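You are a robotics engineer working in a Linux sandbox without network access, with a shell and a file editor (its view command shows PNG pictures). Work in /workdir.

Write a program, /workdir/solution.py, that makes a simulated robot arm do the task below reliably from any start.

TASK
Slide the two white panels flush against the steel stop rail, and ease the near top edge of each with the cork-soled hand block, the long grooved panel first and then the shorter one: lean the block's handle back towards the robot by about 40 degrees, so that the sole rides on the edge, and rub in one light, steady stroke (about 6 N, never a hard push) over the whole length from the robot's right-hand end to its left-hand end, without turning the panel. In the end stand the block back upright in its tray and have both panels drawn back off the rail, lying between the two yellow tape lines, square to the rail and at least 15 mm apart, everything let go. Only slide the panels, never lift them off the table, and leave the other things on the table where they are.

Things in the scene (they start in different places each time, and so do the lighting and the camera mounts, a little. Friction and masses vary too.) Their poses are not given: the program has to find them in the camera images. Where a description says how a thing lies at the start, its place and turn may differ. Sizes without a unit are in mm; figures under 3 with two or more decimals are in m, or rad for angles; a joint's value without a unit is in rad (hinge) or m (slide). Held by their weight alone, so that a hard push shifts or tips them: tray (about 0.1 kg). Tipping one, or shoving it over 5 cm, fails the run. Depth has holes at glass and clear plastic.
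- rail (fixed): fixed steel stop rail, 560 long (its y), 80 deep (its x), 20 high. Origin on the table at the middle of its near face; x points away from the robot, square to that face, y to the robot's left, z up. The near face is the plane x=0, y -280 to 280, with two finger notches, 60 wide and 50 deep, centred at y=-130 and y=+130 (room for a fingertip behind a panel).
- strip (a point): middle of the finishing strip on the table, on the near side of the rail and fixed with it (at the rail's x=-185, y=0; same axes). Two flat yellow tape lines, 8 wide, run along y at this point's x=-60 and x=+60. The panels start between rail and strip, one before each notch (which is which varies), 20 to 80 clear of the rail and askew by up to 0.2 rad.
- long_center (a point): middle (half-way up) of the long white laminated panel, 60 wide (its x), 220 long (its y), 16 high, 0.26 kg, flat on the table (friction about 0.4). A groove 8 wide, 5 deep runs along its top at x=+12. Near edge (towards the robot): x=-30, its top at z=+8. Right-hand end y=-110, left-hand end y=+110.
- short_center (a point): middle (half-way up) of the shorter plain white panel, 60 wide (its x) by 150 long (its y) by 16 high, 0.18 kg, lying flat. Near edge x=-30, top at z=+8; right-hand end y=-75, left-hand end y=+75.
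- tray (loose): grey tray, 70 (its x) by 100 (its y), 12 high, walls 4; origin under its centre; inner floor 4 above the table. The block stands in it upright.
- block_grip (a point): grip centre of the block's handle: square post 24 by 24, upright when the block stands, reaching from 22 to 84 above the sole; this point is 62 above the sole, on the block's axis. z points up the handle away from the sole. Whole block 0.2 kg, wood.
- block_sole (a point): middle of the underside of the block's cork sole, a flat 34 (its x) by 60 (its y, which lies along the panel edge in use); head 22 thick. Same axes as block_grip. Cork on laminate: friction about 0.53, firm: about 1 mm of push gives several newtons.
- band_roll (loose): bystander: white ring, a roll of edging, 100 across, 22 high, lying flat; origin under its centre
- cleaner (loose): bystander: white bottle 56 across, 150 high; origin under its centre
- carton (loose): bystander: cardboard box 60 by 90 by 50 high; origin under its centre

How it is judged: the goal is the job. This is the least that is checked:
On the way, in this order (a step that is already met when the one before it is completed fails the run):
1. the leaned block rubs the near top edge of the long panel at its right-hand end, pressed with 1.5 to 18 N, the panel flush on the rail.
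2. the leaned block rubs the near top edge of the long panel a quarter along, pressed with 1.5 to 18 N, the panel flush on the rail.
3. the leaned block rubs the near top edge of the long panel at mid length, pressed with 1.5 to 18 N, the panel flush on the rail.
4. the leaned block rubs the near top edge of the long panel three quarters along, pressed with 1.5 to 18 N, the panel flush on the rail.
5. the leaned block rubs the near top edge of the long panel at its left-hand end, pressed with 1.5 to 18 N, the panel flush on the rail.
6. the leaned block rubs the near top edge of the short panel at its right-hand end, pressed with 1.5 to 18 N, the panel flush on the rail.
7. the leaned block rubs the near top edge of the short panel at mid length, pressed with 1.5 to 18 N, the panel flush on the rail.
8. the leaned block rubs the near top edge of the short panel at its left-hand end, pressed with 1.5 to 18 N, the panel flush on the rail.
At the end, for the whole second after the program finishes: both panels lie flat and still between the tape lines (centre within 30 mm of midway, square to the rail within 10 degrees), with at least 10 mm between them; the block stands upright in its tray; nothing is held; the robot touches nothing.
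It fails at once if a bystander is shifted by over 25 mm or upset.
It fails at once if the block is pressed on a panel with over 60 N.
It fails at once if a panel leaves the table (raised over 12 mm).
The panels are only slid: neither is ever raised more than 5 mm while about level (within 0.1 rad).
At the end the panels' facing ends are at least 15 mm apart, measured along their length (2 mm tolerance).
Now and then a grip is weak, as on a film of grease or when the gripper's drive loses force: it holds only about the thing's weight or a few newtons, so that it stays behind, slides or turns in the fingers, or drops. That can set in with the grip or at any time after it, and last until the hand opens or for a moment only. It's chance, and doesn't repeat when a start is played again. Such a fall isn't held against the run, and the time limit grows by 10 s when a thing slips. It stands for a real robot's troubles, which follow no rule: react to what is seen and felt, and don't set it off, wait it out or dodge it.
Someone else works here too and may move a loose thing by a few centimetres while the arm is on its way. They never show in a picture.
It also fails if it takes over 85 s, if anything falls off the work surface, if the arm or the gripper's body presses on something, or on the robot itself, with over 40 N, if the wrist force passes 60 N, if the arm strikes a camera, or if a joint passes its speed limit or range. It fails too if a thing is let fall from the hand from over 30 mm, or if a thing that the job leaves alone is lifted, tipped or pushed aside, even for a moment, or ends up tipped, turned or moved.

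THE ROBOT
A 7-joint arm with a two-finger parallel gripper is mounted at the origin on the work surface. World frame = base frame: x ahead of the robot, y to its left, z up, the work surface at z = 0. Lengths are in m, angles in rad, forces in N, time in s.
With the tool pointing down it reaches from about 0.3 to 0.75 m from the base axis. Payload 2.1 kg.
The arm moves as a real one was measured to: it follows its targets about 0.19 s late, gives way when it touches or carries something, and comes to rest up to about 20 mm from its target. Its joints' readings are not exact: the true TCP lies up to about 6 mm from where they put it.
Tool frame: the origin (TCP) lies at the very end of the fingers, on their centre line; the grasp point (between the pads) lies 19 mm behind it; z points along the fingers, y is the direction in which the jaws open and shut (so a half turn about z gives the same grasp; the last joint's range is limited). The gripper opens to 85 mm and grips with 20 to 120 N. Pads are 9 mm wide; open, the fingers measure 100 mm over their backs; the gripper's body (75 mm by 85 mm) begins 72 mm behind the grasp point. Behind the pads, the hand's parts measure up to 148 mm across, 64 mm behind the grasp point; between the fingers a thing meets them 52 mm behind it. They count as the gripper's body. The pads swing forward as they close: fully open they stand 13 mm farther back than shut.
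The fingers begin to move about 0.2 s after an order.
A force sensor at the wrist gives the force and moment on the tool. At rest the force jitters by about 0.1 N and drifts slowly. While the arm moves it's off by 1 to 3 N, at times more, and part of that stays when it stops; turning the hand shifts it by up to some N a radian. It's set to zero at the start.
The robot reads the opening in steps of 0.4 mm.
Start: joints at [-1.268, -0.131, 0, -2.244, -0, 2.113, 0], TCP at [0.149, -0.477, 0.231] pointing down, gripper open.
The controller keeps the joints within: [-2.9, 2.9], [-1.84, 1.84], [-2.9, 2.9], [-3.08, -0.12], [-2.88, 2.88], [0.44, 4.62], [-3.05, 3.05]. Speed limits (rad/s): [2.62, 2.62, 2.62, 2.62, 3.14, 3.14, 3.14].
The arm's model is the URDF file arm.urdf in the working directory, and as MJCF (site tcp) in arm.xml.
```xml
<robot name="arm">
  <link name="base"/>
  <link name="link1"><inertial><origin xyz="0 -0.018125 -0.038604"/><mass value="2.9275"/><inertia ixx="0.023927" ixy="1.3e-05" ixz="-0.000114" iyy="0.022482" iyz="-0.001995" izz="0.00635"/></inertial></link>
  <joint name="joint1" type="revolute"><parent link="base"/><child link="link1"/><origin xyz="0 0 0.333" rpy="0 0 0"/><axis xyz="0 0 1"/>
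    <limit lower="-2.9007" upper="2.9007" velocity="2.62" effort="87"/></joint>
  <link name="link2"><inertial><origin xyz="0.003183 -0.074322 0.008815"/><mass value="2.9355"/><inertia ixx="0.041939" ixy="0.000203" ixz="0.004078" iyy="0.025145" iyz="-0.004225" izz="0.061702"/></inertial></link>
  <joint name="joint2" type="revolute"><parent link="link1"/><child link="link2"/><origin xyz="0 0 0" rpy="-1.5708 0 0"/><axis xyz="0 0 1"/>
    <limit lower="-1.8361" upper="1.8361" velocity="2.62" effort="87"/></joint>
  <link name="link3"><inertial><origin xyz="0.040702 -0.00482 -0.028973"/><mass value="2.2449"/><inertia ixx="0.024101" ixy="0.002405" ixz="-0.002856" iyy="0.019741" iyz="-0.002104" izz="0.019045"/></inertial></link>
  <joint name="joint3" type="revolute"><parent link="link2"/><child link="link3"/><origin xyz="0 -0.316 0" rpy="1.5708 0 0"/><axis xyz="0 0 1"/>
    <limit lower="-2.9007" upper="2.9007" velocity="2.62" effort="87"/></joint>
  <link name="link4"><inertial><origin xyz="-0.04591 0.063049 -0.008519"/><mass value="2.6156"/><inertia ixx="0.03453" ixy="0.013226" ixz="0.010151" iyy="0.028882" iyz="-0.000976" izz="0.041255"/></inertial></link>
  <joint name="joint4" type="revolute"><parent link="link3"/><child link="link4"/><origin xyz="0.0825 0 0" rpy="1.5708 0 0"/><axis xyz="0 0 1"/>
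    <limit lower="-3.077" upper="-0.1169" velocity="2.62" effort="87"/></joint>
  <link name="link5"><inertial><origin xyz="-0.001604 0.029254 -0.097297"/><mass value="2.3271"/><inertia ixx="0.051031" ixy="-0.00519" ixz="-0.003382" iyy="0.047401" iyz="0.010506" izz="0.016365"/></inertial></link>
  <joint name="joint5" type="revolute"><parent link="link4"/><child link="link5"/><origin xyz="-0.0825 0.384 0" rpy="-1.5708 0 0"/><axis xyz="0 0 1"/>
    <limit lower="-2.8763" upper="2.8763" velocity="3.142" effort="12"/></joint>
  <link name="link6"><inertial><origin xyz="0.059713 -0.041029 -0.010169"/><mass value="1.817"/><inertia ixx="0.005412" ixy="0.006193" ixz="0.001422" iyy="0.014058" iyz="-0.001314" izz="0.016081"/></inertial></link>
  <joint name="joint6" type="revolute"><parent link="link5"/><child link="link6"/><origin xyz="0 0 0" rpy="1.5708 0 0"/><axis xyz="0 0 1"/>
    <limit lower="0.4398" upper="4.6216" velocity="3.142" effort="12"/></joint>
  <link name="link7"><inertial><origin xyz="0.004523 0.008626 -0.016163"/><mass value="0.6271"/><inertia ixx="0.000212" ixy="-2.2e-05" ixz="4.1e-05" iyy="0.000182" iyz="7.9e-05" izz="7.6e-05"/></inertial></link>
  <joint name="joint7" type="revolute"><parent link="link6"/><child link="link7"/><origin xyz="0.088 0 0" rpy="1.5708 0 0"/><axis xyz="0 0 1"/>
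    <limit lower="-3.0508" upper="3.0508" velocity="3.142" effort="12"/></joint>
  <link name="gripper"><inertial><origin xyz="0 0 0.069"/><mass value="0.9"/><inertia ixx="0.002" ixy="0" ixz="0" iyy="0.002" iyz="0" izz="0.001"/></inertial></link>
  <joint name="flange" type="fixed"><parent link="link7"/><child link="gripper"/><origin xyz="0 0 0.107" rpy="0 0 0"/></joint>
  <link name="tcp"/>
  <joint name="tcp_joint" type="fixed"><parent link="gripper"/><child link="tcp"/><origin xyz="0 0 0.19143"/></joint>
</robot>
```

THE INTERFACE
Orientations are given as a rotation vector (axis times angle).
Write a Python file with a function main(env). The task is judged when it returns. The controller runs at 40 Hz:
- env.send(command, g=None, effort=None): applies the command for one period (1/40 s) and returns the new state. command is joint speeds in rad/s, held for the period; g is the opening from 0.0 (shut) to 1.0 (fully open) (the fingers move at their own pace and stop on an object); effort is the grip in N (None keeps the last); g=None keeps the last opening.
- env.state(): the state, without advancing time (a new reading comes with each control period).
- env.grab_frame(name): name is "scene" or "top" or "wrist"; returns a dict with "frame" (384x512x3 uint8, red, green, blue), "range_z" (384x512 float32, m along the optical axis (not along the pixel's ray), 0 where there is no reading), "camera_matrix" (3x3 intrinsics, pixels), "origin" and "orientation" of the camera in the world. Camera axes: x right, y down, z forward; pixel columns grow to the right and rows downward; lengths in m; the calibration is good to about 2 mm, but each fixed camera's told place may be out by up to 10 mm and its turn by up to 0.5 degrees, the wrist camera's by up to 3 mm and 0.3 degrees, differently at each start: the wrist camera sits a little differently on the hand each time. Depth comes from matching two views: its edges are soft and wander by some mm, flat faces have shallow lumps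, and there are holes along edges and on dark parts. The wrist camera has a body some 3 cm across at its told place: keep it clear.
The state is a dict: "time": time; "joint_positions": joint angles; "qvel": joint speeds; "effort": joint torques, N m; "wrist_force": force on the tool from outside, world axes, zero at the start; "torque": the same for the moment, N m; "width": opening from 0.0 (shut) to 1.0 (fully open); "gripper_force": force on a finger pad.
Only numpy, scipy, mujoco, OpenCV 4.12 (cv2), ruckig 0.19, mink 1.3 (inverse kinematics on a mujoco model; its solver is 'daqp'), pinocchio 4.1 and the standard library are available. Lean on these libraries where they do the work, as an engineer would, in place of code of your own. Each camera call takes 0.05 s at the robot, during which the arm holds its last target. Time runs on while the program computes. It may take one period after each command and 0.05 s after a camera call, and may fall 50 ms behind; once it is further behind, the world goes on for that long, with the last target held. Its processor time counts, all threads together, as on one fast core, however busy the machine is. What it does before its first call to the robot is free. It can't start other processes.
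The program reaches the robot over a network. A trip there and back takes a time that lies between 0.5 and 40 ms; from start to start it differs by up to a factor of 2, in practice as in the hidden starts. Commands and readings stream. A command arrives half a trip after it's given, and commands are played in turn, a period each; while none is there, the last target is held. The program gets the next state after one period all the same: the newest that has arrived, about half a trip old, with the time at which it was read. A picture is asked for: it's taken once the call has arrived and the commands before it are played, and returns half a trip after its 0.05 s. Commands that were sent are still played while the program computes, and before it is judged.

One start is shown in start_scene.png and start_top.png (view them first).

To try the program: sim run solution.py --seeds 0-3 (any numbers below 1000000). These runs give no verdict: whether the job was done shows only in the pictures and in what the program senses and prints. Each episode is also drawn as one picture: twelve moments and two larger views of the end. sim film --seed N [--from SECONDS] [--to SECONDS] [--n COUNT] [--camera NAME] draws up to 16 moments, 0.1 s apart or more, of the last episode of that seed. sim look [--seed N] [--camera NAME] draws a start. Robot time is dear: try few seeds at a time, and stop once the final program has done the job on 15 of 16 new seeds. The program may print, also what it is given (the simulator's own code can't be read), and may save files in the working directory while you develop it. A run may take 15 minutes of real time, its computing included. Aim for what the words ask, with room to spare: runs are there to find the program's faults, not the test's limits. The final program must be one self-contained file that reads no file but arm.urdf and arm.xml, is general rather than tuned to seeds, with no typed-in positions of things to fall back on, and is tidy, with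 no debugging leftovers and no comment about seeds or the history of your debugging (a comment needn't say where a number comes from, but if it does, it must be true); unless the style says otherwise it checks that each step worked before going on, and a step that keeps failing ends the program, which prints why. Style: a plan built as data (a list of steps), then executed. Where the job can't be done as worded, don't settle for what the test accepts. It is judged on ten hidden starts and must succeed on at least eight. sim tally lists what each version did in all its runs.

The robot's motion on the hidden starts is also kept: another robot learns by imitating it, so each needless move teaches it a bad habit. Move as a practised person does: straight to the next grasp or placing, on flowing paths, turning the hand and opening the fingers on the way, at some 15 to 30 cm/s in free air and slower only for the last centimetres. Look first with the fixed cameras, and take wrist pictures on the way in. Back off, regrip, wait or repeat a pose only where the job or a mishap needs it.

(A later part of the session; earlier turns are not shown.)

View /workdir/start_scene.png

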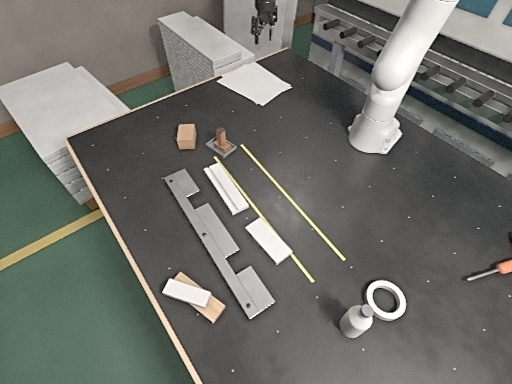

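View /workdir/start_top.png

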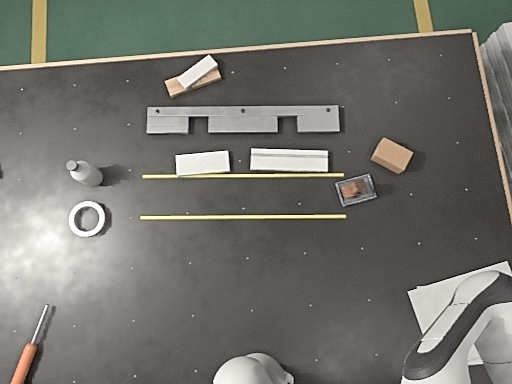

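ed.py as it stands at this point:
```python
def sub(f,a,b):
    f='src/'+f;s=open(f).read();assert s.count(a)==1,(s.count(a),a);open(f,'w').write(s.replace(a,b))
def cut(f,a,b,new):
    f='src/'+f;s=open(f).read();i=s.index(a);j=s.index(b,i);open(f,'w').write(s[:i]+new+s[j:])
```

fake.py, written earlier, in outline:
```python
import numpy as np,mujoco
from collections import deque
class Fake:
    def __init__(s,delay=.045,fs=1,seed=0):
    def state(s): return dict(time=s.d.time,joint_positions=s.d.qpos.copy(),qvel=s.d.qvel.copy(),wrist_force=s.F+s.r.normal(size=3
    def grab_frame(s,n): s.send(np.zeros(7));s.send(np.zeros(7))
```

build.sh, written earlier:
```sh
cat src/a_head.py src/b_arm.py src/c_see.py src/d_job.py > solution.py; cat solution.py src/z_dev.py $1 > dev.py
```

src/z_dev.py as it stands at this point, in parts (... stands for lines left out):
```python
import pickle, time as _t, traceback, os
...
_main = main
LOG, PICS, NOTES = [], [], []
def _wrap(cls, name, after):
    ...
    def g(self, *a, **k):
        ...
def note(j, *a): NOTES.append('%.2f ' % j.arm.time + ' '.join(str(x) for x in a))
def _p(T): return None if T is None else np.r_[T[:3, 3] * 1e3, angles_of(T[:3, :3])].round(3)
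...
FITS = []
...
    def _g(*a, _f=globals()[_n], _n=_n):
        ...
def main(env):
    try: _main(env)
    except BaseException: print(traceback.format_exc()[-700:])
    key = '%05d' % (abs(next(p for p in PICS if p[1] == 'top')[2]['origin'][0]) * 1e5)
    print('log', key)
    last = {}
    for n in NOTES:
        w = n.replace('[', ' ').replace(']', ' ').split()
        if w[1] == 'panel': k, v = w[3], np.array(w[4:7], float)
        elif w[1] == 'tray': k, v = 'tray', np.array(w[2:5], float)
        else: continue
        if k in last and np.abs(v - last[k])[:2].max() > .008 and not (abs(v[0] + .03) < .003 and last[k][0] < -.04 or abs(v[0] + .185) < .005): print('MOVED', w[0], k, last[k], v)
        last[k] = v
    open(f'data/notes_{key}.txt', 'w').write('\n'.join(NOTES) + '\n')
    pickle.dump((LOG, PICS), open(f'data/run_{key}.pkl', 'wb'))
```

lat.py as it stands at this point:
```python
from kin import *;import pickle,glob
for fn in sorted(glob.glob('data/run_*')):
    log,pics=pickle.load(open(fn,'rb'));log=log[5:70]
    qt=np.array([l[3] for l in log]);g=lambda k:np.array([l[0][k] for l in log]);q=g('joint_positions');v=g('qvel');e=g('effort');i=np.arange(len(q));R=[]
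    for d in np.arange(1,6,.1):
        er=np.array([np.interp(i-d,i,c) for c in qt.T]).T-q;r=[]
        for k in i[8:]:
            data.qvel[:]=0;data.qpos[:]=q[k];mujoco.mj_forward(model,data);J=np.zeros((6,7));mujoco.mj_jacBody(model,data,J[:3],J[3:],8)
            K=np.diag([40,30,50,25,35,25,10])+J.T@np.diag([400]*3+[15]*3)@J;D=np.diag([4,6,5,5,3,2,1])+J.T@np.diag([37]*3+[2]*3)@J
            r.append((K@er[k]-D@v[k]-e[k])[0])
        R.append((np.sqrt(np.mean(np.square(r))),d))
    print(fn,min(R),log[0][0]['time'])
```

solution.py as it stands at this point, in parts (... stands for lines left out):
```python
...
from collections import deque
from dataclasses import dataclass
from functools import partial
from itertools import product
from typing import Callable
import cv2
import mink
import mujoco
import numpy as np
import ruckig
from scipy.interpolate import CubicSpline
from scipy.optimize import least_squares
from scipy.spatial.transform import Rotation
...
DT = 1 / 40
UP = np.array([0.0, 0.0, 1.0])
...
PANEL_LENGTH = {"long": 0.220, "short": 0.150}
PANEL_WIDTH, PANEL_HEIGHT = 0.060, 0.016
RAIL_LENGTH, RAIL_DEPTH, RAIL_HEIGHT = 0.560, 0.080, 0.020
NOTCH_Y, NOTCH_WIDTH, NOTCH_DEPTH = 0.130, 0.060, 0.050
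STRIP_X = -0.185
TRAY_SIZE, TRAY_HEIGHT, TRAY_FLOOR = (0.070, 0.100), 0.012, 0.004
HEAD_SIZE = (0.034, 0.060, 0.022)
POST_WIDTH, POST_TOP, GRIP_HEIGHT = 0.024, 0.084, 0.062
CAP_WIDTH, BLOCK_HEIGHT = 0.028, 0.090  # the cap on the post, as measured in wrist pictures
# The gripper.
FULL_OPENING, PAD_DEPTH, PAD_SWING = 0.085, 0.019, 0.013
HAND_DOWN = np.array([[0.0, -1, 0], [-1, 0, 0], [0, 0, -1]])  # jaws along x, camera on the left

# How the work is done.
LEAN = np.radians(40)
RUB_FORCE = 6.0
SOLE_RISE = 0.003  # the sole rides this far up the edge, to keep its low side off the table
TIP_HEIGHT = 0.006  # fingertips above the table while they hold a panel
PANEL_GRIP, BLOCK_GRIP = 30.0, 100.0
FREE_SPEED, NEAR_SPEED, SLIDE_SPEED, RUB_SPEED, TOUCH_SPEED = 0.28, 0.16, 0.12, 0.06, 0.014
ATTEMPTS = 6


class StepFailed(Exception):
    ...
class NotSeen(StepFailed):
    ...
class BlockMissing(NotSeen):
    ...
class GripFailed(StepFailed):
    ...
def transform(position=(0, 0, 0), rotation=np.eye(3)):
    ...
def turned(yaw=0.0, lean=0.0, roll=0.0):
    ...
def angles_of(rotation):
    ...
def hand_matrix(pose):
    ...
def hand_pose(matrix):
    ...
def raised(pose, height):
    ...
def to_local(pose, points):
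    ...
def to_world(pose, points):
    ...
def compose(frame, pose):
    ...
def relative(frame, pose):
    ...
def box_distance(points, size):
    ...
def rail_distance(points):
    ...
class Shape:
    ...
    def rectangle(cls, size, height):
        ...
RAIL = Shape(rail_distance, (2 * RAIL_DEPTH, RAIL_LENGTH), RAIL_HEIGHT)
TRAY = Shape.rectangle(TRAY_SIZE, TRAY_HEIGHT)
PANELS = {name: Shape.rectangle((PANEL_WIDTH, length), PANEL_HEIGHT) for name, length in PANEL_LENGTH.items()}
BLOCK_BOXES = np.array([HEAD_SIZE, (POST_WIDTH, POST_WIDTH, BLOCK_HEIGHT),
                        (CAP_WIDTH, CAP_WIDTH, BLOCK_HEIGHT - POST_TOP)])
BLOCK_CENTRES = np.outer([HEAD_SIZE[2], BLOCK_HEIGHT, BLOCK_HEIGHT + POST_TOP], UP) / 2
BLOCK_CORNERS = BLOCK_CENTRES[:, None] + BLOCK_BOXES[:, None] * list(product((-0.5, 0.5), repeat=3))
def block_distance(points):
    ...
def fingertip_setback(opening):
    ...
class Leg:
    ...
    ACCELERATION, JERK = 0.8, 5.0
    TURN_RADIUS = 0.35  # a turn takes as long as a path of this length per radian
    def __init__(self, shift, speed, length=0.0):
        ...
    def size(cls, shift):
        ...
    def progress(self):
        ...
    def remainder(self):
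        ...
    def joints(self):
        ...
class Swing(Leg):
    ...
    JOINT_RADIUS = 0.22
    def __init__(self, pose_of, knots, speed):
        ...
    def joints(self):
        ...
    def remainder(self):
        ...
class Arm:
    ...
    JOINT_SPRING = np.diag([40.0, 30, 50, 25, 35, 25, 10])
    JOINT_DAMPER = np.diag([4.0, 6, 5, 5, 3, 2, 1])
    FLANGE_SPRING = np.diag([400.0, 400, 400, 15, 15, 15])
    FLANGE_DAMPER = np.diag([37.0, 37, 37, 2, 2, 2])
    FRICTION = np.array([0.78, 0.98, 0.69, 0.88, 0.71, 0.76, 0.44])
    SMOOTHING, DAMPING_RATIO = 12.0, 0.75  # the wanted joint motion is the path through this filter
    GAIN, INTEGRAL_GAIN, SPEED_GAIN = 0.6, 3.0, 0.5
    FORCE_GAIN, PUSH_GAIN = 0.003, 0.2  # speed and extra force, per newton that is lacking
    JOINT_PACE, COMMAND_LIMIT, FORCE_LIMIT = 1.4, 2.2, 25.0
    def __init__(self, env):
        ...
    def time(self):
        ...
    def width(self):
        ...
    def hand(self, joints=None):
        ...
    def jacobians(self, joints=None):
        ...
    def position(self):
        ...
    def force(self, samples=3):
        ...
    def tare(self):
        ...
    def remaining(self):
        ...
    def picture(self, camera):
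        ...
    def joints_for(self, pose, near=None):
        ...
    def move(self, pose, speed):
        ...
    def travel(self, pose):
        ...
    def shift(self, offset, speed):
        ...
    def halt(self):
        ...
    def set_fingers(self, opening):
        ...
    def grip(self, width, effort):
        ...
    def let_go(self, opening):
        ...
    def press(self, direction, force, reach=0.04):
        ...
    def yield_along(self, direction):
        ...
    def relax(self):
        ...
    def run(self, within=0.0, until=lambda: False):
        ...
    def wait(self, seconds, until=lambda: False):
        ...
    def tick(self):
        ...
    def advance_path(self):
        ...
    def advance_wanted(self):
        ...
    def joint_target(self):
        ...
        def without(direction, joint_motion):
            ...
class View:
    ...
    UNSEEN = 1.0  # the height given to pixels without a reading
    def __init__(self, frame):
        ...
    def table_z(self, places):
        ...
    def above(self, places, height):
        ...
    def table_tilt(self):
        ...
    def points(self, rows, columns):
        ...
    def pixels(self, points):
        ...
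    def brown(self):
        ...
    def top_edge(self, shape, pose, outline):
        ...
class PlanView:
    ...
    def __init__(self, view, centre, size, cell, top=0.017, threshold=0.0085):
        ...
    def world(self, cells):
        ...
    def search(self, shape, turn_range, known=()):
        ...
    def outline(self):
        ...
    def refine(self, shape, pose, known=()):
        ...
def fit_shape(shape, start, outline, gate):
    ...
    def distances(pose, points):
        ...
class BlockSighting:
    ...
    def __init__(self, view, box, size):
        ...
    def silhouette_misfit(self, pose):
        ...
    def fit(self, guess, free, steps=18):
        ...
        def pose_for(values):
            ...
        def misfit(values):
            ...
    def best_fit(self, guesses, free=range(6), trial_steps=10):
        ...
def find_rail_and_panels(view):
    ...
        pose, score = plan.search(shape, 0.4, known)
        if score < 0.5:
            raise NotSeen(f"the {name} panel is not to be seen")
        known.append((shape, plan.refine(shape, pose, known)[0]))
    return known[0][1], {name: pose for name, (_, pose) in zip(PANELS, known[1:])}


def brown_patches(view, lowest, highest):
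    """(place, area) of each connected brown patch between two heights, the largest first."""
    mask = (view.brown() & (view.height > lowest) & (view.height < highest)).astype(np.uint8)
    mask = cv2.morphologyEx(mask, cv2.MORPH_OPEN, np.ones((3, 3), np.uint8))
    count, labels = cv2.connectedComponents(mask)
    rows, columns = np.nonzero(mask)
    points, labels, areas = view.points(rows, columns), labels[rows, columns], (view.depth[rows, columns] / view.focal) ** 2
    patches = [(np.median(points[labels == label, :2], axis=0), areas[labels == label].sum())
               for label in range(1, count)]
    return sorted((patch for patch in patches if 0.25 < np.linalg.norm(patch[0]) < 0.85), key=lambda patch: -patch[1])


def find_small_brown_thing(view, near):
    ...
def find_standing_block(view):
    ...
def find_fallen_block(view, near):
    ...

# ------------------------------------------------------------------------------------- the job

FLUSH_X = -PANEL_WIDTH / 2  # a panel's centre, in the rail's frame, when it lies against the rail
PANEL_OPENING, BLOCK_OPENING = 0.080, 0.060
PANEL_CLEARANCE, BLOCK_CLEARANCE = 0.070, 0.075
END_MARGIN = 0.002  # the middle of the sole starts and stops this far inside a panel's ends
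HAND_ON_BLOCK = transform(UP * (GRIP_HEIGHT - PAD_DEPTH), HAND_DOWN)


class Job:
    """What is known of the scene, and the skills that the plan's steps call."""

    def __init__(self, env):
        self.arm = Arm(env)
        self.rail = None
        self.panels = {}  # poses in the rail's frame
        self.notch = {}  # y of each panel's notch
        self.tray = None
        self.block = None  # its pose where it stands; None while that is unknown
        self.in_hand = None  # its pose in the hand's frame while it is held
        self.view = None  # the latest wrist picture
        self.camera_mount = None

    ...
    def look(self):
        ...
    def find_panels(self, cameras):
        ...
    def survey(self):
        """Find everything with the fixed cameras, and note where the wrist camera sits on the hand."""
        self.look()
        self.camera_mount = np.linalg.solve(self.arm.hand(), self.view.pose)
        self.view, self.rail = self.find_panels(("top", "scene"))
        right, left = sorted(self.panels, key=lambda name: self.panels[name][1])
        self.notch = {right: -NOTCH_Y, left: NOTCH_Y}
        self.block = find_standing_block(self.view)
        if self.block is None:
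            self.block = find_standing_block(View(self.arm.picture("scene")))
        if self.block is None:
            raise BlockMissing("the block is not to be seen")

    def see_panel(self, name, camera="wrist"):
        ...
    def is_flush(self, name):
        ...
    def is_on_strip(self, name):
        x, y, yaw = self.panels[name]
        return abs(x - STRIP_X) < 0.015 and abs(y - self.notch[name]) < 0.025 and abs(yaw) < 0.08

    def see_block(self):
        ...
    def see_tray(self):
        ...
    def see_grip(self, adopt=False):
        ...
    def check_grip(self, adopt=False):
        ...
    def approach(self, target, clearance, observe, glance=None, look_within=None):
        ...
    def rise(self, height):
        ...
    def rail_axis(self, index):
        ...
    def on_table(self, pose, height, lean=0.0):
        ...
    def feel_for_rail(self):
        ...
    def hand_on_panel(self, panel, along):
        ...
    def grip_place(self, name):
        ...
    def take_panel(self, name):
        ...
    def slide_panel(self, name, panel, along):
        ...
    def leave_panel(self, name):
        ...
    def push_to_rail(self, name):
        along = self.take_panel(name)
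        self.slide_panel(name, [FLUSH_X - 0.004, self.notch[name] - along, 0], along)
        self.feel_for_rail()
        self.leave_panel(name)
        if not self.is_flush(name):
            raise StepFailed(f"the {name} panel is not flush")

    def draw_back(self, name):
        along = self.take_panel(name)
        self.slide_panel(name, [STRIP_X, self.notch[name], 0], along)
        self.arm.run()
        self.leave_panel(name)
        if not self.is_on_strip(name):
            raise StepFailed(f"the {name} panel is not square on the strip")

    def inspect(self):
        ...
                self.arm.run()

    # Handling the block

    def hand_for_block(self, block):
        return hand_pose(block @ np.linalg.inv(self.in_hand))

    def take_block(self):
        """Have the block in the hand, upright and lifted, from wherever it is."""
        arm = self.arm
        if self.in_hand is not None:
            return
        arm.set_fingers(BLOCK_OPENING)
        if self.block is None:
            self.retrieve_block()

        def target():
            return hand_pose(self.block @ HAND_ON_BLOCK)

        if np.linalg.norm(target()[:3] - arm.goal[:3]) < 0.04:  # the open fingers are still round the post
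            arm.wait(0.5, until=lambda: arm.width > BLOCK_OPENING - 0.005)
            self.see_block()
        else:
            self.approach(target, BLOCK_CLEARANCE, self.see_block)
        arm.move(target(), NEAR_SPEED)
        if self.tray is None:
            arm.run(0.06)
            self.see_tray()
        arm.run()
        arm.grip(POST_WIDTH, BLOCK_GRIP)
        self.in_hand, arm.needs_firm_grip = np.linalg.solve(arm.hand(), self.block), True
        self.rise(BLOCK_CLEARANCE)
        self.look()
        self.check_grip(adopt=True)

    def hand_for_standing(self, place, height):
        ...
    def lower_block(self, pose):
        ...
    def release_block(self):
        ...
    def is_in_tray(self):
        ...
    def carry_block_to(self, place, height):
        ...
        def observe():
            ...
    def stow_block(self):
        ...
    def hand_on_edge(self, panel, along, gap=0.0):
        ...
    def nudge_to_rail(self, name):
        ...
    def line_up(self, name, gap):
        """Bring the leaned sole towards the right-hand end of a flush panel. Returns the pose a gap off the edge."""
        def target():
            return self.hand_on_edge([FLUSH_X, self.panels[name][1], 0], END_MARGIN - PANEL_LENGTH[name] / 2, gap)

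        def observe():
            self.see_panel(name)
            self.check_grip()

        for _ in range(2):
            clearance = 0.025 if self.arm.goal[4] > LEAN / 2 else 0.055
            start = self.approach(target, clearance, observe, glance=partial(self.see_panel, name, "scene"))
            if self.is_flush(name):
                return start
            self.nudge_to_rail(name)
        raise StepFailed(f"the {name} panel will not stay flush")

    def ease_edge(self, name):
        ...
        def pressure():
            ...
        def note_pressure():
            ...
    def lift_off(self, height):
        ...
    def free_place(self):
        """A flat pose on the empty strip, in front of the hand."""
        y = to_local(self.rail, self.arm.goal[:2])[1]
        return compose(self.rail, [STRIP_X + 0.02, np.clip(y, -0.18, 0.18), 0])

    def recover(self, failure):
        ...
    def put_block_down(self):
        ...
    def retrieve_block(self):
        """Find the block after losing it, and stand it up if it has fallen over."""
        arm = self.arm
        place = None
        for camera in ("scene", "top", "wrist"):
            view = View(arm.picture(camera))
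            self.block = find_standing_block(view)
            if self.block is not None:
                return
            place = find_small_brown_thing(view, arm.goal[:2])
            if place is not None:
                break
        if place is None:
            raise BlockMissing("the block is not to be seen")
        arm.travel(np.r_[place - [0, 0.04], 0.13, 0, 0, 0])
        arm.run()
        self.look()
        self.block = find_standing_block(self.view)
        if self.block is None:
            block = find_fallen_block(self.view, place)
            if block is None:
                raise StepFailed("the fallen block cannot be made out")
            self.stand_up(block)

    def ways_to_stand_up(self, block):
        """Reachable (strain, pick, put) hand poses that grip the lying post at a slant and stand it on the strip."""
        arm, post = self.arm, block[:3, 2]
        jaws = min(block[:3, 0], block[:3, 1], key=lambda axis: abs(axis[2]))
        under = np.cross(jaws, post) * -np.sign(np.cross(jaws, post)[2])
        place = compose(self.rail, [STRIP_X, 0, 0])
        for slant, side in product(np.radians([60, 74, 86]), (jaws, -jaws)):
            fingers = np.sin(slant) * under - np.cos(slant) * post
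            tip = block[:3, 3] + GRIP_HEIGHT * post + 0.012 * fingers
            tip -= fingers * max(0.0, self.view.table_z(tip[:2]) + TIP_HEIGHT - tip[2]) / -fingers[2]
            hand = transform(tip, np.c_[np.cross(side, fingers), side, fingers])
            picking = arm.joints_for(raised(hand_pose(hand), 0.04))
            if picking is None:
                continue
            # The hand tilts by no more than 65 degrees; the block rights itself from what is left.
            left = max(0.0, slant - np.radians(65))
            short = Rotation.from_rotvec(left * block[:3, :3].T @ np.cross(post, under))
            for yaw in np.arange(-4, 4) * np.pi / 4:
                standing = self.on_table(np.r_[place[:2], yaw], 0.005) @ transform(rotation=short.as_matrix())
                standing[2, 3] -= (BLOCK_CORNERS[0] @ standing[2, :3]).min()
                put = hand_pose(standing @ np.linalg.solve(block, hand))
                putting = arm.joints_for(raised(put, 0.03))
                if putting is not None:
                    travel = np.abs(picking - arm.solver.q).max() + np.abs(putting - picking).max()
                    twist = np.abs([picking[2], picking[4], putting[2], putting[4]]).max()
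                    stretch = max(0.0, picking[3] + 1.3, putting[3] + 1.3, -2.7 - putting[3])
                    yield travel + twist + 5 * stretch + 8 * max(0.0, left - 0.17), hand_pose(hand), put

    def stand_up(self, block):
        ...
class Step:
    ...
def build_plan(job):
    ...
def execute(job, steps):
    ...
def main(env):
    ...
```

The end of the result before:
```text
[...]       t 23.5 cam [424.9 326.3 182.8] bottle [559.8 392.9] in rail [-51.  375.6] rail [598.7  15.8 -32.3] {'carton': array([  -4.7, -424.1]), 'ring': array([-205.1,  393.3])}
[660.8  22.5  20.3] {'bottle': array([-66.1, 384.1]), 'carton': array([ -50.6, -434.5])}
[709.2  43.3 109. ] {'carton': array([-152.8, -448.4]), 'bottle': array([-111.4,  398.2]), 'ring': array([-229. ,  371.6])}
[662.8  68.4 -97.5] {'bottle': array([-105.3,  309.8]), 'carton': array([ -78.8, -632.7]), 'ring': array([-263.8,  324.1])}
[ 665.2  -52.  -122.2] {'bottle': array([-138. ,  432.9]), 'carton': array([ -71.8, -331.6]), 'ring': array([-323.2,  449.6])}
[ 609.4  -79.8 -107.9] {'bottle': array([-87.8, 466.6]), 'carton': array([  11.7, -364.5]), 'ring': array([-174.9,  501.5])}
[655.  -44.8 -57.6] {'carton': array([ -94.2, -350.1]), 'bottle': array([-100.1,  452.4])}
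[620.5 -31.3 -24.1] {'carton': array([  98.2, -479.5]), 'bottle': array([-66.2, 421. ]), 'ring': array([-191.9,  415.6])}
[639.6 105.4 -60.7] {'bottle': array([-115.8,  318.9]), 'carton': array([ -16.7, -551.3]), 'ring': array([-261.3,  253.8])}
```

```bash
cd /workdir; export OMP_NUM_THREADS=1 OPENBLAS_NUM_THREADS=1; python - <<'E'
from ed import *
sub('a_head.py',"SOLE_RISE = 0.003","SOLE_RISE = 0.002")
sub('c_see.py',"def brown_patches",'''def find_bystanders(view, rail):
    """Points, in the rail's frame, on whatever stands beside the panels' way."""
    mask = ((view.height > 0.012) & (view.height < 0.17)).astype(np.uint8)
    rows, columns = np.nonzero(cv2.morphologyEx(mask, cv2.MORPH_OPEN, np.ones((3, 3), np.uint8)))
    points = np.c_[to_local(rail, view.points(rows, columns)[:, :2]), view.height[rows, columns]]
    x, sideways = points[:, 0], np.abs(points[:, 1])
    # Between the rail and the strip, and no farther out than a panel can reach, there are only the panels.
    panels = (x > STRIP_X + 0.005) & (sideways < 0.275) & (points[:, 2] < 0.035)
    on_rail = RAIL.distance(points[:, :2]) < 0.015
    return points[(np.abs(x + 0.1) < 0.3) & (sideways > 0.18) & (sideways < 0.6) & ~panels & ~on_rail]


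def brown_patches''')
f='d_job.py'
sub(f,"HAND_ON_BLOCK = transform(UP * (GRIP_HEIGHT - PAD_DEPTH), HAND_DOWN)\n","HAND_HALF_WIDTH = 0.043\nDODGE = np.radians(17)  # slant of the hand on the block, away from a tall thing at the end of the stroke\n")
sub(f,"        self.tray = None\n","        self.bystanders = None  # points on them, in the rail's frame\n        self.tray = None\n")
sub(f,"        self.block = find_standing_block(self.view)\n        if self.block is None:\n            self.block = find_standing_block(View(","        self.bystanders = find_bystanders(self.view, self.rail)\n        self.block = find_standing_block(self.view)\n        if self.block is None:\n            self.block = find_standing_block(View(")
sub(f,"abs(y - self.notch[name]) < 0.025","abs(y - self.parking_place(name)) < 0.012")
sub(f,"[STRIP_X, self.notch[name], 0], along)","[STRIP_X, self.parking_place(name), 0], along)")
sub(f,"    def draw_back(self, name):",'''    def parking_place(self, name):
        """A panel's y on the strip: in front of its notch, or moved over to stay clear of other things."""
        rim = np.linspace(-0.5, 0.5, 11)
        tray = to_local(self.rail, to_world(self.tray, np.array(list(product(rim, rim))) * TRAY_SIZE))
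        x, y = np.vstack([self.bystanders[:, :2], tray]).T
        y = y[np.abs(x - STRIP_X) < PANEL_WIDTH / 2 + 0.025]
        right, left = sorted(self.notch, key=self.notch.get)
        rightmost = y[y < 0].max(initial=-1) + 0.02 + PANEL_LENGTH[right] / 2
        leftmost = y[y > 0].min(initial=1) - 0.02 - PANEL_LENGTH[left] / 2
        spacing = (PANEL_LENGTH[right] + PANEL_LENGTH[left]) / 2 + 0.035
        right_y = max(min(-NOTCH_Y, leftmost - spacing), rightmost)
        left_y = min(max(NOTCH_Y, rightmost + spacing), leftmost)
        squeeze = max(0.0, spacing - (left_y - right_y)) / 2
        return left_y + squeeze if name == left else right_y - squeeze

    def draw_back(self, name):''')
sub(f,"    def take_block(self):",'''    def hand_on_block(self):
        """The hand's pose for gripping the standing block; slanted if a tall thing is near the strokes' end."""
        end = max(self.notch[name] + length / 2 for name, length in PANEL_LENGTH.items())
        x, y, height = self.bystanders.T
        crowded = np.any((height > 0.07) & (x < 0) & (y > 0) & (y < end + HAND_HALF_WIDTH + 0.035))
        grasp = transform(UP * GRIP_HEIGHT, turned(roll=DODGE if crowded else 0.0) @ HAND_DOWN)
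        return hand_pose(self.block @ grasp @ transform(UP * PAD_DEPTH))

    def take_block(self):''')
cut(f,"\n        def target():\n            return hand_pose(self.block @ HAND_ON_BLOCK)","        if self.tray is None",'''        if np.linalg.norm(self.hand_on_block()[:3] - arm.goal[:3]) < 0.04:  # the fingers are still round the post
            arm.wait(0.5, until=lambda: arm.width > BLOCK_OPENING - 0.005)
            self.see_block()
        else:
            self.approach(self.hand_on_block, BLOCK_CLEARANCE, self.see_block)
        arm.move(self.hand_on_block(), NEAR_SPEED)
''')
sub(f,"np.clip(y, -0.18, 0.18)","np.clip(y, -0.15, 0.15)")
sub(f,"    def ways_to_stand_up",'''    def is_clear_of_bystanders(self, pose):
        """Whether the gripper's body and the wrist keep away from the other things in a pose."""
        spine = pose[:3] - np.outer([0.1, 0.15, 0.2, 0.25, 0.3], hand_matrix(pose)[:3, 2])
        spine[:, :2] = to_local(self.rail, spine[:, :2])
        gaps = np.linalg.norm(self.bystanders[:, None] - spine, axis=-1)
        return np.all(gaps > [0.045, 0.06, 0.07, 0.08, 0.09])

    def ways_to_stand_up''')
sub(f,"            if picking is None:\n","            if picking is None or not self.is_clear_of_bystanders(hand_pose(hand)):\n")
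sub(f,"                if putting is not None:\n","                if putting is not None and self.is_clear_of_bystanders(put):\n")
sub('z_dev.py',"    key = '%05d'","    PICS.append((99, 'top', env.grab_frame('top')))\n    key = '%05d'")
E
sh build.sh; cat > t5.py <<'E'
exec(open('solution.py').read())
import pickle,glob,os
from fake import Fake
np.set_printoptions(precision=2,suppress=True,linewidth=170)
ims=[]
for fn in sorted(glob.glob('data/run_*'),key=os.path.getmtime):
    log,pics=pickle.load(open(fn,'rb'));j=Job(Fake());a=j.arm
    a.picture=lambda c:[p[2] for p in pics if p[1]==c][0]
    j.survey();j.tray=np.r_[j.block[:2,3],angles_of(j.block[:3,:3])[0]];g=j.hand_on_block()
    im=np.full((200,480,3),255,'u1');px=lambda p:(np.c_[240-p[:,1]*450,30-p[:,0]*450]).astype('i4')
    for p,h in zip(px(j.bystanders),j.bystanders[:,2]): cv2.circle(im,p.tolist(),1,(0,0,255) if h>.07 else (0,150,0))
    C=np.array([[-1,-1],[1,-1],[1,1],[-1,1]])/2
    for n in j.panels:
        for c,col in (([STRIP_X,j.parking_place(n),0],0),(j.panels[n],(200,200,200))): cv2.polylines(im,[px(to_world(np.array(c),C*PANELS[n].size))],True,col)
    cv2.polylines(im,[px(to_world(relative(j.rail,j.tray),C*TRAY_SIZE))],True,(255,0,0));cv2.putText(im,'%s roll %.2f'%(fn[9:14],g[5]),(150,15),0,.5,0);im[-1]=0;im[:,-1]=0;ims.append(im)
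    # kinematics with the slanted grip
    j.bystanders=np.array([[-.1,.1,.1]]);g=j.hand_on_block();j.in_hand=np.linalg.solve(hand_matrix(g),j.block);Q=[];E=[];Z=[]
    def tick(): a.advance_path();Q.append(a.solver.q);H=a.hand(a.solver.q);E.append(np.linalg.norm(H-hand_matrix(a.reference)));Z.append((H@j.in_hand)[2,3])
    a.tick=tick;a.move(np.r_[.6,.13,.07,0,0,0],.28);a.run();a.travel(raised(g,.075));a.run(.025);a.move(g,.16);a.run();j.rise(.075)
    for n,c,l in (('long',.055,.025),('short',.025,.06)):
        L=PANEL_LENGTH[n];p=j.hand_on_edge([FLUSH_X,j.notch[n],0],-L/2);a.travel(raised(p,c));a.run(c/3);a.move(p,.16);a.run();a.shift(L*j.rail_axis(1),.06);a.run();j.rise(l)
    a.travel(raised(g,.075));a.run();a.move(g,.16);a.run();j.rise(.075);a.travel(np.r_[.6,-.13,.07,0,0,0]);a.run();Q=np.array(Q)
    print(fn[9:14],j.rail,'v %.2f err %.3f T %.1f'%(abs(np.diff(Q,axis=0)).max()*40,max(E),len(Q)/40),Q.min(0),Q.max(0))
ims+=[ims[0]*0]*(-len(ims)%3);cv2.imwrite('m.png',np.vstack([np.hstack(ims[i:i+3]) for i in range(0,len(ims),3)]))
E
python t5.py
```

View /workdir/m.png

```text
26324 [ 0.65 -0.05 -0.06] v 1.59 err 0.001 T 23.9 [-1.8  -0.34 -0.   -2.73 -0.31  2.09  0.  ] [ 0.07  0.86  1.41 -1.97  0.2   3.76  1.84]
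25308 [ 0.61 -0.08 -0.11] v 1.36 err 0.000 T 23.6 [-2.05 -0.34 -0.   -2.79 -0.09  1.83  0.  ] [ 0.07  0.86  1.25 -1.49  0.17  3.87  1.84]
25121 [0.71 0.04 0.11] v 1.05 err 0.000 T 24.8 [-1.51 -0.34 -0.   -2.63 -0.09  1.84  0.  ] [ 0.07  0.91  1.08 -1.39  0.1   3.66  1.84]
26614 [ 0.66  0.07 -0.1 ] v 1.44 err 0.000 T 23.8 [-1.85 -0.34 -0.05 -2.68 -0.09  1.7   0.  ] [ 0.58  0.86  1.34 -1.16  0.35  3.75  1.84]
27366 [ 0.67 -0.05 -0.12] v 1.41 err 0.000 T 23.1 [-1.91 -0.34 -0.   -2.65 -0.09  2.    0.  ] [ 0.07  0.82  1.25 -1.96  0.19  3.72  1.84]
27871 [0.66 0.02 0.02] v 1.42 err 0.000 T 23.7 [-1.78 -0.34 -0.   -2.67 -0.09  1.89  0.  ] [ 0.07  0.83  1.23 -1.4   0.17  3.74  1.84]
29039 [ 0.68  0.1  -0.09] v 1.46 err 0.000 T 22.6 [-1.69 -0.34 -0.1  -2.63 -0.09  2.11  0.  ] [ 0.66  0.77  1.25 -1.96  0.32  3.75  1.84]
28751 [ 0.68  0.09 -0.06] v 1.44 err 0.000 T 22.7 [-1.69 -0.34 -0.   -2.63 -0.09  1.99  0.  ] [ 0.53  0.79  1.24 -1.6   0.29  3.74  1.84]
27077 [ 0.68  0.04 -0.08] v 1.45 err 0.000 T 23.8 [-1.78 -0.34 -0.   -2.63 -0.09  2.07  0.  ] [ 0.29  0.82  1.25 -1.97  0.25  3.74  1.84]
25806 [ 0.6   0.05 -0.11] v 1.54 err 0.002 T 26.1 [-1.76 -0.34 -0.13 -2.9  -0.86  1.92  0.  ] [ 0.76  0.65  1.06 -1.8   0.33  3.89  1.9 ]
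28385 [0.68 0.1  0.06] v 1.44 err 0.000 T 22.5 [-1.63 -0.34 -0.   -2.63 -0.09  1.92  0.  ] [ 0.21  0.81  1.22 -1.56  0.2   3.69  1.84]
26126 [ 0.69 -0.01 -0.04] v 1.43 err 0.000 T 22.6 [-1.74 -0.34 -0.   -2.63 -0.09  1.83  0.  ] [ 0.07  0.84  1.19 -1.42  0.17  3.7   1.84]
26290 [ 0.66 -0.02 -0.11] v 1.52 err 0.001 T 24.9 [-1.77 -0.34 -0.   -2.71 -0.39  1.92  0.  ] [ 0.27  0.81  1.27 -1.6   0.23  3.76  1.84]
28900 [ 0.6   0.02 -0.03] v 2.05 err 0.001 T 24.6 [-1.92 -0.34 -0.   -2.89 -0.57  1.95  0.  ] [ 0.26  0.81  1.48 -1.63  0.27  3.89  1.84]
```

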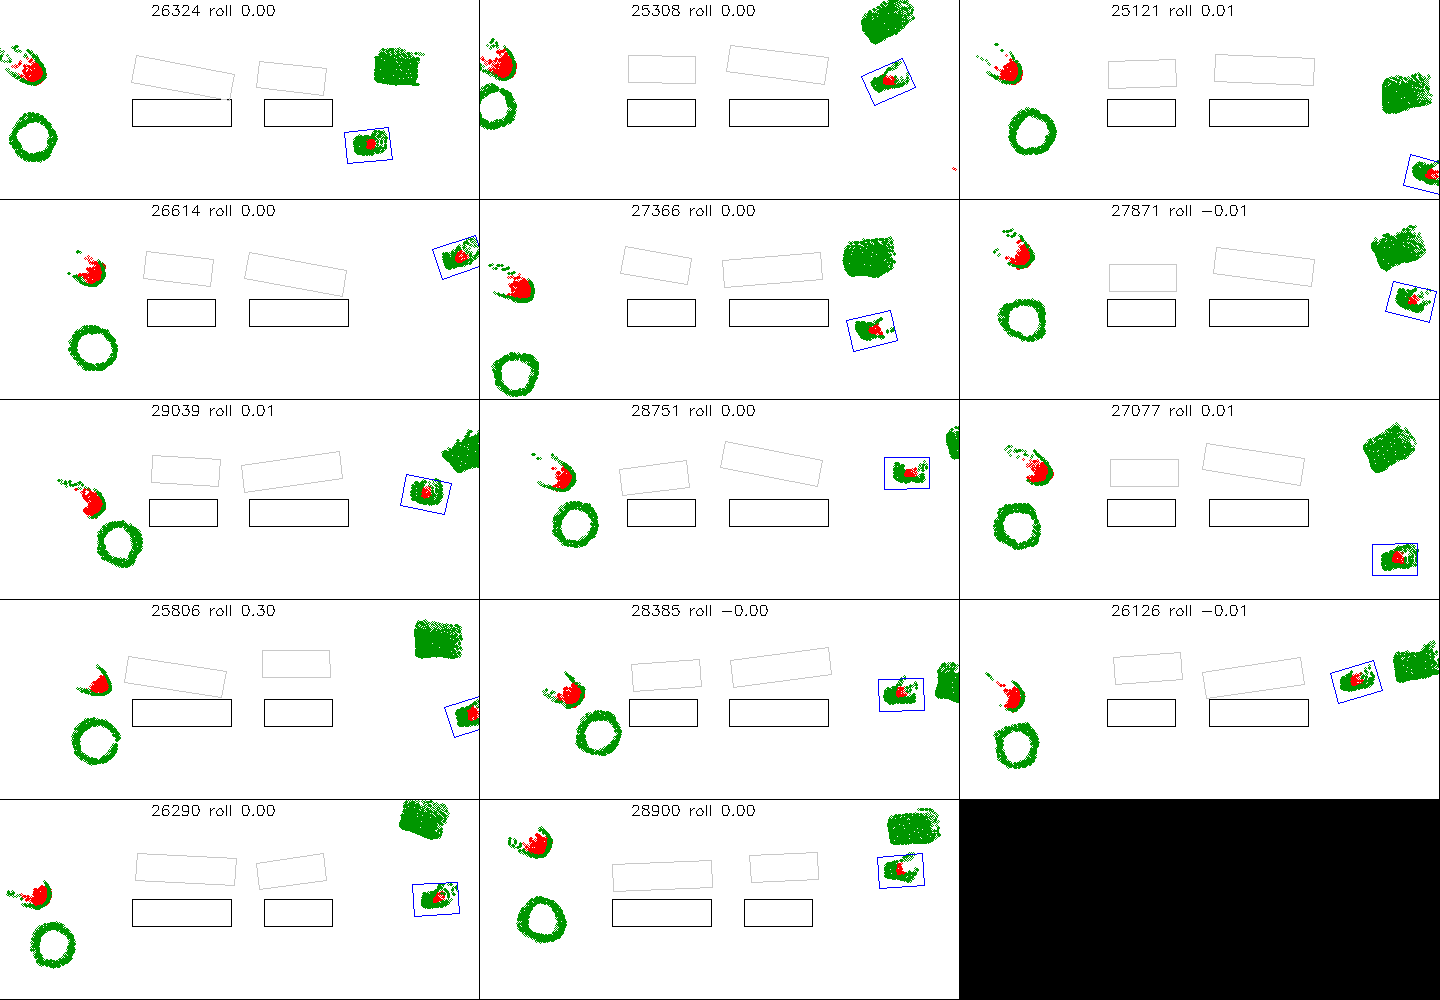

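```bash
cd /workdir && sh build.sh && wc -l solution.py && cat solution.py | sed -n 1,420p
```

```bash
cd /workdir && cat solution.py | sed -n 420,800p
```

```bash
cd /workdir && cat solution.py | sed -n '800,$p'
```

```text
1410 solution.py
"""Slide two panels against the stop rail, ease their near top edges with the hand block, draw them back.

The job is the list of steps made by build_plan(); main() executes it. Every step checks its own
result by touch and by camera, and is tried again if it fails.

Poses: a thing on the table is (x, y, yaw); the hand is (x, y, z, yaw, lean, roll); the block is a
4x4 matrix with its origin in the middle of the sole. SI units throughout.
"""
from collections import deque
from dataclasses import dataclass
from functools import partial
from itertools import product
from typing import Callable

import cv2
import mink
import mujoco
import numpy as np
import ruckig
from scipy.interpolate import CubicSpline
from scipy.optimize import least_squares
from scipy.spatial.transform import Rotation

cv2.setNumThreads(1)

DT = 1 / 40
UP = np.array([0.0, 0.0, 1.0])

# Sizes of the things.
PANEL_LENGTH = {"long": 0.220, "short": 0.150}
PANEL_WIDTH, PANEL_HEIGHT = 0.060, 0.016
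RAIL_LENGTH, RAIL_DEPTH, RAIL_HEIGHT = 0.560, 0.080, 0.020
NOTCH_Y, NOTCH_WIDTH, NOTCH_DEPTH = 0.130, 0.060, 0.050
STRIP_X = -0.185
TRAY_SIZE, TRAY_HEIGHT, TRAY_FLOOR = (0.070, 0.100), 0.012, 0.004
HEAD_SIZE = (0.034, 0.060, 0.022)
POST_WIDTH, POST_TOP, GRIP_HEIGHT = 0.024, 0.084, 0.062
CAP_WIDTH, BLOCK_HEIGHT = 0.028, 0.090  # the cap on the post, as measured in wrist pictures

# The gripper.
FULL_OPENING, PAD_DEPTH, PAD_SWING = 0.085, 0.019, 0.013
HAND_DOWN = np.array([[0.0, -1, 0], [-1, 0, 0], [0, 0, -1]])  # jaws along x, camera on the left

# How the work is done.
LEAN = np.radians(40)
RUB_FORCE = 6.0
SOLE_RISE = 0.002  # the sole rides this far up the edge, to keep its low side off the table
TIP_HEIGHT = 0.006  # fingertips above the table while they hold a panel
PANEL_GRIP, BLOCK_GRIP = 30.0, 100.0
FREE_SPEED, NEAR_SPEED, SLIDE_SPEED, RUB_SPEED, TOUCH_SPEED = 0.28, 0.16, 0.12, 0.06, 0.014
ATTEMPTS = 6


class StepFailed(Exception):
    """A step did not have the result it should."""


class NotSeen(StepFailed):
    """A thing could not be made out in a picture."""


class BlockMissing(NotSeen):
    """The block was not found standing where it was expected."""


class GripFailed(StepFailed):
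    """What the fingers hold has slipped or gone."""


# ------------------------------------------------------------------------------------ geometry

def transform(position=(0, 0, 0), rotation=np.eye(3)):
    matrix = np.eye(4)
    matrix[:3, :3], matrix[:3, 3] = rotation, position
    return matrix


def turned(yaw=0.0, lean=0.0, roll=0.0):
    """Rotation matrix; a positive lean tips the z axis back towards -x."""
    return Rotation.from_euler("ZYX", [yaw, -lean, roll]).as_matrix()


def angles_of(rotation):
    return Rotation.from_matrix(rotation).as_euler("ZYX") * [1, -1, 1]


def hand_matrix(pose):
    return transform(pose[:3], turned(*pose[3:]) @ HAND_DOWN)


def hand_pose(matrix):
    return np.r_[matrix[:3, 3], angles_of(matrix[:3, :3] @ HAND_DOWN.T)]


def raised(pose, height):
    return pose + np.r_[height * UP, 0, 0, 0]


def to_local(pose, points):
    c, s = np.cos(pose[2]), np.sin(pose[2])
    return (points - pose[:2]) @ np.array([[c, -s], [s, c]])


def to_world(pose, points):
    c, s = np.cos(pose[2]), np.sin(pose[2])
    return np.asarray(points) @ np.array([[c, s], [-s, c]]) + pose[:2]


def compose(frame, pose):
    return np.r_[to_world(frame, pose[:2]), frame[2] + pose[2]]


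def relative(frame, pose):
    return np.r_[to_local(frame, pose[:2]), pose[2] - frame[2]]


def box_distance(points, size):
    """Signed distance to a centred box, in two or three dimensions."""
    over = np.abs(points) - np.divide(size, 2)
    return np.linalg.norm(np.maximum(over, 0), axis=-1) + np.minimum(over.max(axis=-1), 0)


def rail_distance(points):
    body = box_distance(points - [RAIL_DEPTH / 2, 0], (RAIL_DEPTH, RAIL_LENGTH))
    folded = np.stack([points[..., 0], np.abs(points[..., 1]) - NOTCH_Y], axis=-1)
    return np.maximum(body, -box_distance(folded, (2 * NOTCH_DEPTH, NOTCH_WIDTH)))


@dataclass(frozen=True)
class Shape:
    """A flat thing: signed distance to its outline, overall size, height."""

    distance: Callable
    size: tuple
    height: float

    @classmethod
    def rectangle(cls, size, height):
        return cls(lambda points: box_distance(points, size), size, height)


RAIL = Shape(rail_distance, (2 * RAIL_DEPTH, RAIL_LENGTH), RAIL_HEIGHT)
TRAY = Shape.rectangle(TRAY_SIZE, TRAY_HEIGHT)
PANELS = {name: Shape.rectangle((PANEL_WIDTH, length), PANEL_HEIGHT) for name, length in PANEL_LENGTH.items()}
BLOCK_BOXES = np.array([HEAD_SIZE, (POST_WIDTH, POST_WIDTH, BLOCK_HEIGHT),
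                        (CAP_WIDTH, CAP_WIDTH, BLOCK_HEIGHT - POST_TOP)])
BLOCK_CENTRES = np.outer([HEAD_SIZE[2], BLOCK_HEIGHT, BLOCK_HEIGHT + POST_TOP], UP) / 2
BLOCK_CORNERS = BLOCK_CENTRES[:, None] + BLOCK_BOXES[:, None] * list(product((-0.5, 0.5), repeat=3))


def block_distance(points):
    return box_distance(points - BLOCK_CENTRES[:, None], BLOCK_BOXES[:, None]).min(axis=0)


def fingertip_setback(opening):
    """How far the fingertips stand behind the TCP at an opening."""
    return PAD_SWING * (opening / FULL_OPENING) ** 2


# -------------------------------------------------------------------------------------- motion

class Leg:
    """A straight, jerk-limited displacement of the hand. Legs add up, so overlaps round corners."""

    ACCELERATION, JERK = 0.8, 5.0
    TURN_RADIUS = 0.35  # a turn takes as long as a path of this length per radian

    def __init__(self, shift, speed, length=0.0):
        self.shift, self.time = shift, 0.0
        self.length = max(self.size(shift), length, 1e-6)
        wish = ruckig.InputParameter(1)
        wish.current_position, wish.target_position = [0.0], [self.length]
        wish.max_velocity, wish.max_jerk = [speed], [self.JERK]
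        # Slow legs are the ones made in contact: they start and stop gently.
        wish.max_acceleration = [self.ACCELERATION * np.clip((speed / NEAR_SPEED) ** 2, 0.15, 1)]
        self.profile = ruckig.Trajectory(1)
        ruckig.Ruckig(1).calculate(wish, self.profile)

    @classmethod
    def size(cls, shift):
        return max(np.linalg.norm(shift[:3]), cls.TURN_RADIUS * np.linalg.norm(shift[3:]))

    def progress(self):
        return self.profile.at_time(self.time)[0][0] / self.length

    def remainder(self):
        return self.shift * (1 - self.progress())

    def joints(self):
        """The part of the joint motion that the leg sets itself, rather than through the hand pose."""
        return np.zeros(7)


class Swing(Leg):
    """A leg along a curve in joint space, which carries the wrist smoothly through its singularity."""

    JOINT_RADIUS = 0.22

    def __init__(self, pose_of, knots, speed):
        self.pose_of, self.end_pose = pose_of, pose_of(knots[-1])
        self.curve = CubicSpline(np.linspace(0, 1, len(knots)), knots)
        turn = np.abs(knots[-1] - knots[0]).max()
        super().__init__(self.end_pose - pose_of(knots[0]), speed, self.JOINT_RADIUS * turn)

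    def joints(self):
        return self.curve(self.progress())

    def remainder(self):
        return self.end_pose - self.pose_of(self.joints())


class Arm:
    """Makes the compliant arm follow hand paths closely, and press with a set force.

    The robot pulls its joints towards a target with springs and dampers. The target is therefore
    set ahead of the wanted motion by what damping, inertia and friction take, plus feedback.
    """

    JOINT_SPRING = np.diag([40.0, 30, 50, 25, 35, 25, 10])
    JOINT_DAMPER = np.diag([4.0, 6, 5, 5, 3, 2, 1])
    FLANGE_SPRING = np.diag([400.0, 400, 400, 15, 15, 15])
    FLANGE_DAMPER = np.diag([37.0, 37, 37, 2, 2, 2])
    FRICTION = np.array([0.78, 0.98, 0.69, 0.88, 0.71, 0.76, 0.44])
    SMOOTHING, DAMPING_RATIO = 12.0, 0.75  # the wanted joint motion is the path through this filter
    GAIN, INTEGRAL_GAIN, SPEED_GAIN = 0.6, 3.0, 0.5
    FORCE_GAIN, PUSH_GAIN = 0.003, 0.2  # speed and extra force, per newton that is lacking
    JOINT_PACE, COMMAND_LIMIT, FORCE_LIMIT = 1.4, 2.2, 25.0

    def __init__(self, env):
        self.model = mujoco.MjModel.from_xml_path("arm.xml")
        self.data = mujoco.MjData(self.model)
        self.hand_task = mink.FrameTask("tcp", "site", position_cost=1.0, orientation_cost=0.3)
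        # Keeping joint 5 near zero swings the elbow out for the lean, so that the wrist never flips.
        self.posture_task = mink.PostureTask(self.model, cost=[0, 0, 0.01, 0, 0.022, 0, 0])
        self.posture_task.set_target(np.zeros(7))
        self.limits = [mink.ConfigurationLimit(self.model, min_distance_from_limits=0.06)]
        self.env = env
        self.state = env.state()
        joints = np.array(self.state["joint_positions"])
        self.solver = mink.Configuration(self.model, joints)
        self.target, self.wanted, self.wanted_speed = joints.copy(), joints.copy(), np.zeros(7)
        self.past = deque([joints] * 4, maxlen=4)  # readings are about three periods behind the commands
        self.trim = np.zeros(7)
        self.goal = hand_pose(self.hand())
        self.reference = self.goal.copy()
        self.legs, self.pace = [], 1.0
        self.opening, self.effort, self.held_width = 1.0, PANEL_GRIP, None
        self.needs_firm_grip, self.bumped_at = False, -np.inf
        self.readings = deque([np.array(self.state["wrist_force"])], maxlen=8)
        self.zero = np.zeros(3)
        self.pressing = None  # (direction, force)
        self.touching, self.reach = False, 0.0
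        self.yielding, self.yield_until = [], 0.0

    # Readings

    @property
    def time(self):
        return self.state["time"]

    @property
    def width(self):
        return self.state["width"] * FULL_OPENING

    def hand(self, joints=None):
        self.data.qpos[:] = self.state["joint_positions"] if joints is None else joints
        mujoco.mj_kinematics(self.model, self.data)
        return transform(self.data.site_xpos[0], self.data.site_xmat[0].reshape(3, 3))

    def jacobians(self, joints=None):
        """Jacobians of the TCP and of the flange."""
        self.hand(joints)
        mujoco.mj_comPos(self.model, self.data)
        tip, flange = np.zeros((2, 6, 7))
        mujoco.mj_jacSite(self.model, self.data, tip[:3], tip[3:], 0)
        mujoco.mj_jacBody(self.model, self.data, flange[:3], flange[3:], self.model.body("gripper").id)
        return tip, flange

    def position(self):
        return self.hand()[:3, 3]

    def force(self, samples=3):
        return np.mean(list(self.readings)[-samples:], axis=0) - self.zero

    def tare(self):
        self.zero = np.mean(self.readings, axis=0)

    def remaining(self):
        return Leg.size(sum((leg.remainder() for leg in self.legs), np.zeros(6)))

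    def picture(self, camera):
        frame = self.env.grab_frame(camera)
        self.state = self.env.state()
        for _ in range(2):  # the periods that pass during the call
            self.advance_wanted()
        return frame

    def joints_for(self, pose, near=None):
        """Joint angles for a hand pose (the ones closest to `near`, if given), or None if out of reach."""
        bearing = np.arctan2(pose[1], pose[0])
        twist = np.clip((1.5 * np.pi + bearing - pose[3]) % (2 * np.pi) - np.pi, -2.9, 2.9)
        seed = np.array([bearing, 0.5, 0, -2.2, 0, 2.6 + pose[4], twist])
        solver = mink.Configuration(self.model, seed if near is None else near)
        self.hand_task.set_target(mink.SE3.from_matrix(hand_matrix(pose)))
        for step in range(60):
            self.posture_task.gain = 0.4 if step < 12 and near is None else 0.0
            if not self.posture_task.gain and np.linalg.norm(self.hand_task.compute_error(solver)) < 3e-4:
                return solver.q
            speed = mink.solve_ik(solver, [self.hand_task, self.posture_task], 1.0, "daqp",
                                  damping=1e-4, limits=self.limits)
            solver.integrate_inplace(speed / max(1.0, np.abs(speed).max() / 0.3), 1.0)
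        return None

    # Orders

    def move(self, pose, speed):
        """Start towards a pose at once, on top of the motion that is still under way."""
        self.legs.append(Leg(pose - self.goal, speed))
        self.goal = np.array(pose)

    def travel(self, pose):
        """Move through free air; in joint space if the hand tilts or turns much."""
        if np.all(np.abs(pose - self.goal)[3:] < [0.9, 0.2, 0.2]):
            self.move(pose, FREE_SPEED)
            return
        start, end = self.joints_for(self.goal, self.solver.q), self.joints_for(pose)
        if start is None or end is None:
            raise StepFailed("the pose is out of reach")
        knots = np.linspace(start, end, 7)
        for joints, point in zip(knots[1:-1], np.linspace(self.goal[:3], pose[:3], 7)[1:-1]):
            for _ in range(4):  # keep the TCP on the straight line, and let the tilt come as it will
                joints += np.linalg.pinv(self.jacobians(joints)[0][:3]) @ (point - self.hand(joints)[:3, 3])
        self.legs.append(Swing(lambda joints: hand_pose(self.hand(joints)), knots, FREE_SPEED))
        self.goal = np.array(pose)

    def shift(self, offset, speed):
        self.move(self.goal + np.r_[offset, 0, 0, 0], speed)

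    def halt(self):
        self.legs, self.goal = [], self.reference.copy()

    def set_fingers(self, opening):
        self.opening, self.held_width, self.needs_firm_grip = opening / FULL_OPENING, None, False

    def grip(self, width, effort):
        """Close the fingers on a thing of a known width; the force is zeroed just before they touch."""
        self.effort = effort
        opening = self.opening * FULL_OPENING
        while opening > width - 0.005:  # slowly at the end, or the swinging pads bounce the arm
            opening -= (0.12 if opening > width + 0.006 else 0.035) * DT
            self.set_fingers(opening)
            self.tick()
            if self.width > width + 0.003:
                self.tare()
        self.set_fingers(0.0)
        self.wait(0.3)
        if not -0.007 < self.width - width < 0.003:
            raise StepFailed(f"the fingers closed to {1000 * self.width:.0f} mm, not {1000 * width:.0f} mm")
        self.held_width = self.width

    def let_go(self, opening):
        """Take the pressure off and open, returning as soon as the fingers are clear."""
        self.relax()
        self.set_fingers(opening)
        clear = min(self.width + 0.004, opening - 0.003)
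        self.wait(1.0, until=lambda: self.width > clear)

    def press(self, direction, force, reach=0.04):
        """From now on feel forward along a direction, no farther than a reach, and hold a force there."""
        if not self.pressing:
            self.yield_along(direction)
        self.pressing, self.reach = (direction, force), reach

    def yield_along(self, direction):
        """Stop correcting position errors along a direction in which contact is expected."""
        self.yielding, self.yield_until = self.yielding + [direction], np.inf

    def relax(self):
        """Take the pressure off where the hand is, and return to pure position control."""
        self.halt()
        self.pressing, self.touching = None, False
        lead = self.reference[:3] - self.position()
        for direction in self.yielding:
            self.goal[:3] -= direction * (direction @ lead)
        self.yield_until = self.time + 0.25

    def run(self, within=0.0, until=lambda: False):
        """Go on until the path has no more than a distance left. True if `until` ended it first."""
        while self.legs and self.remaining() > within:
            self.tick()
            if until():
                return True
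        return False

    def wait(self, seconds, until=lambda: False):
        for _ in range(round(seconds / DT)):
            self.tick()
            if until():
                return True
        return False

    # The control period

    def tick(self):
        self.advance_path()
        self.advance_wanted()
        command = (self.joint_target() - self.target) / DT
        command /= max(1.0, np.abs(command).max() / self.COMMAND_LIMIT)
        self.target = self.target + command * DT
        self.state = self.env.send(command, self.opening, self.effort)
        self.readings.append(np.array(self.state["wrist_force"]))
        if self.held_width and self.width < self.held_width - 0.006:
            self.held_width = None
            raise GripFailed("the fingers have lost what they held")
        if self.needs_firm_grip and self.state["gripper_force"] < 0.25 * self.effort:
            self.needs_firm_grip = False
            raise GripFailed("the grip has gone weak")
        if np.linalg.norm(self.force(2)) > self.FORCE_LIMIT and self.time > self.bumped_at + 1.0:
            self.bumped_at = self.time
            raise StepFailed("the hand has run into something")
```

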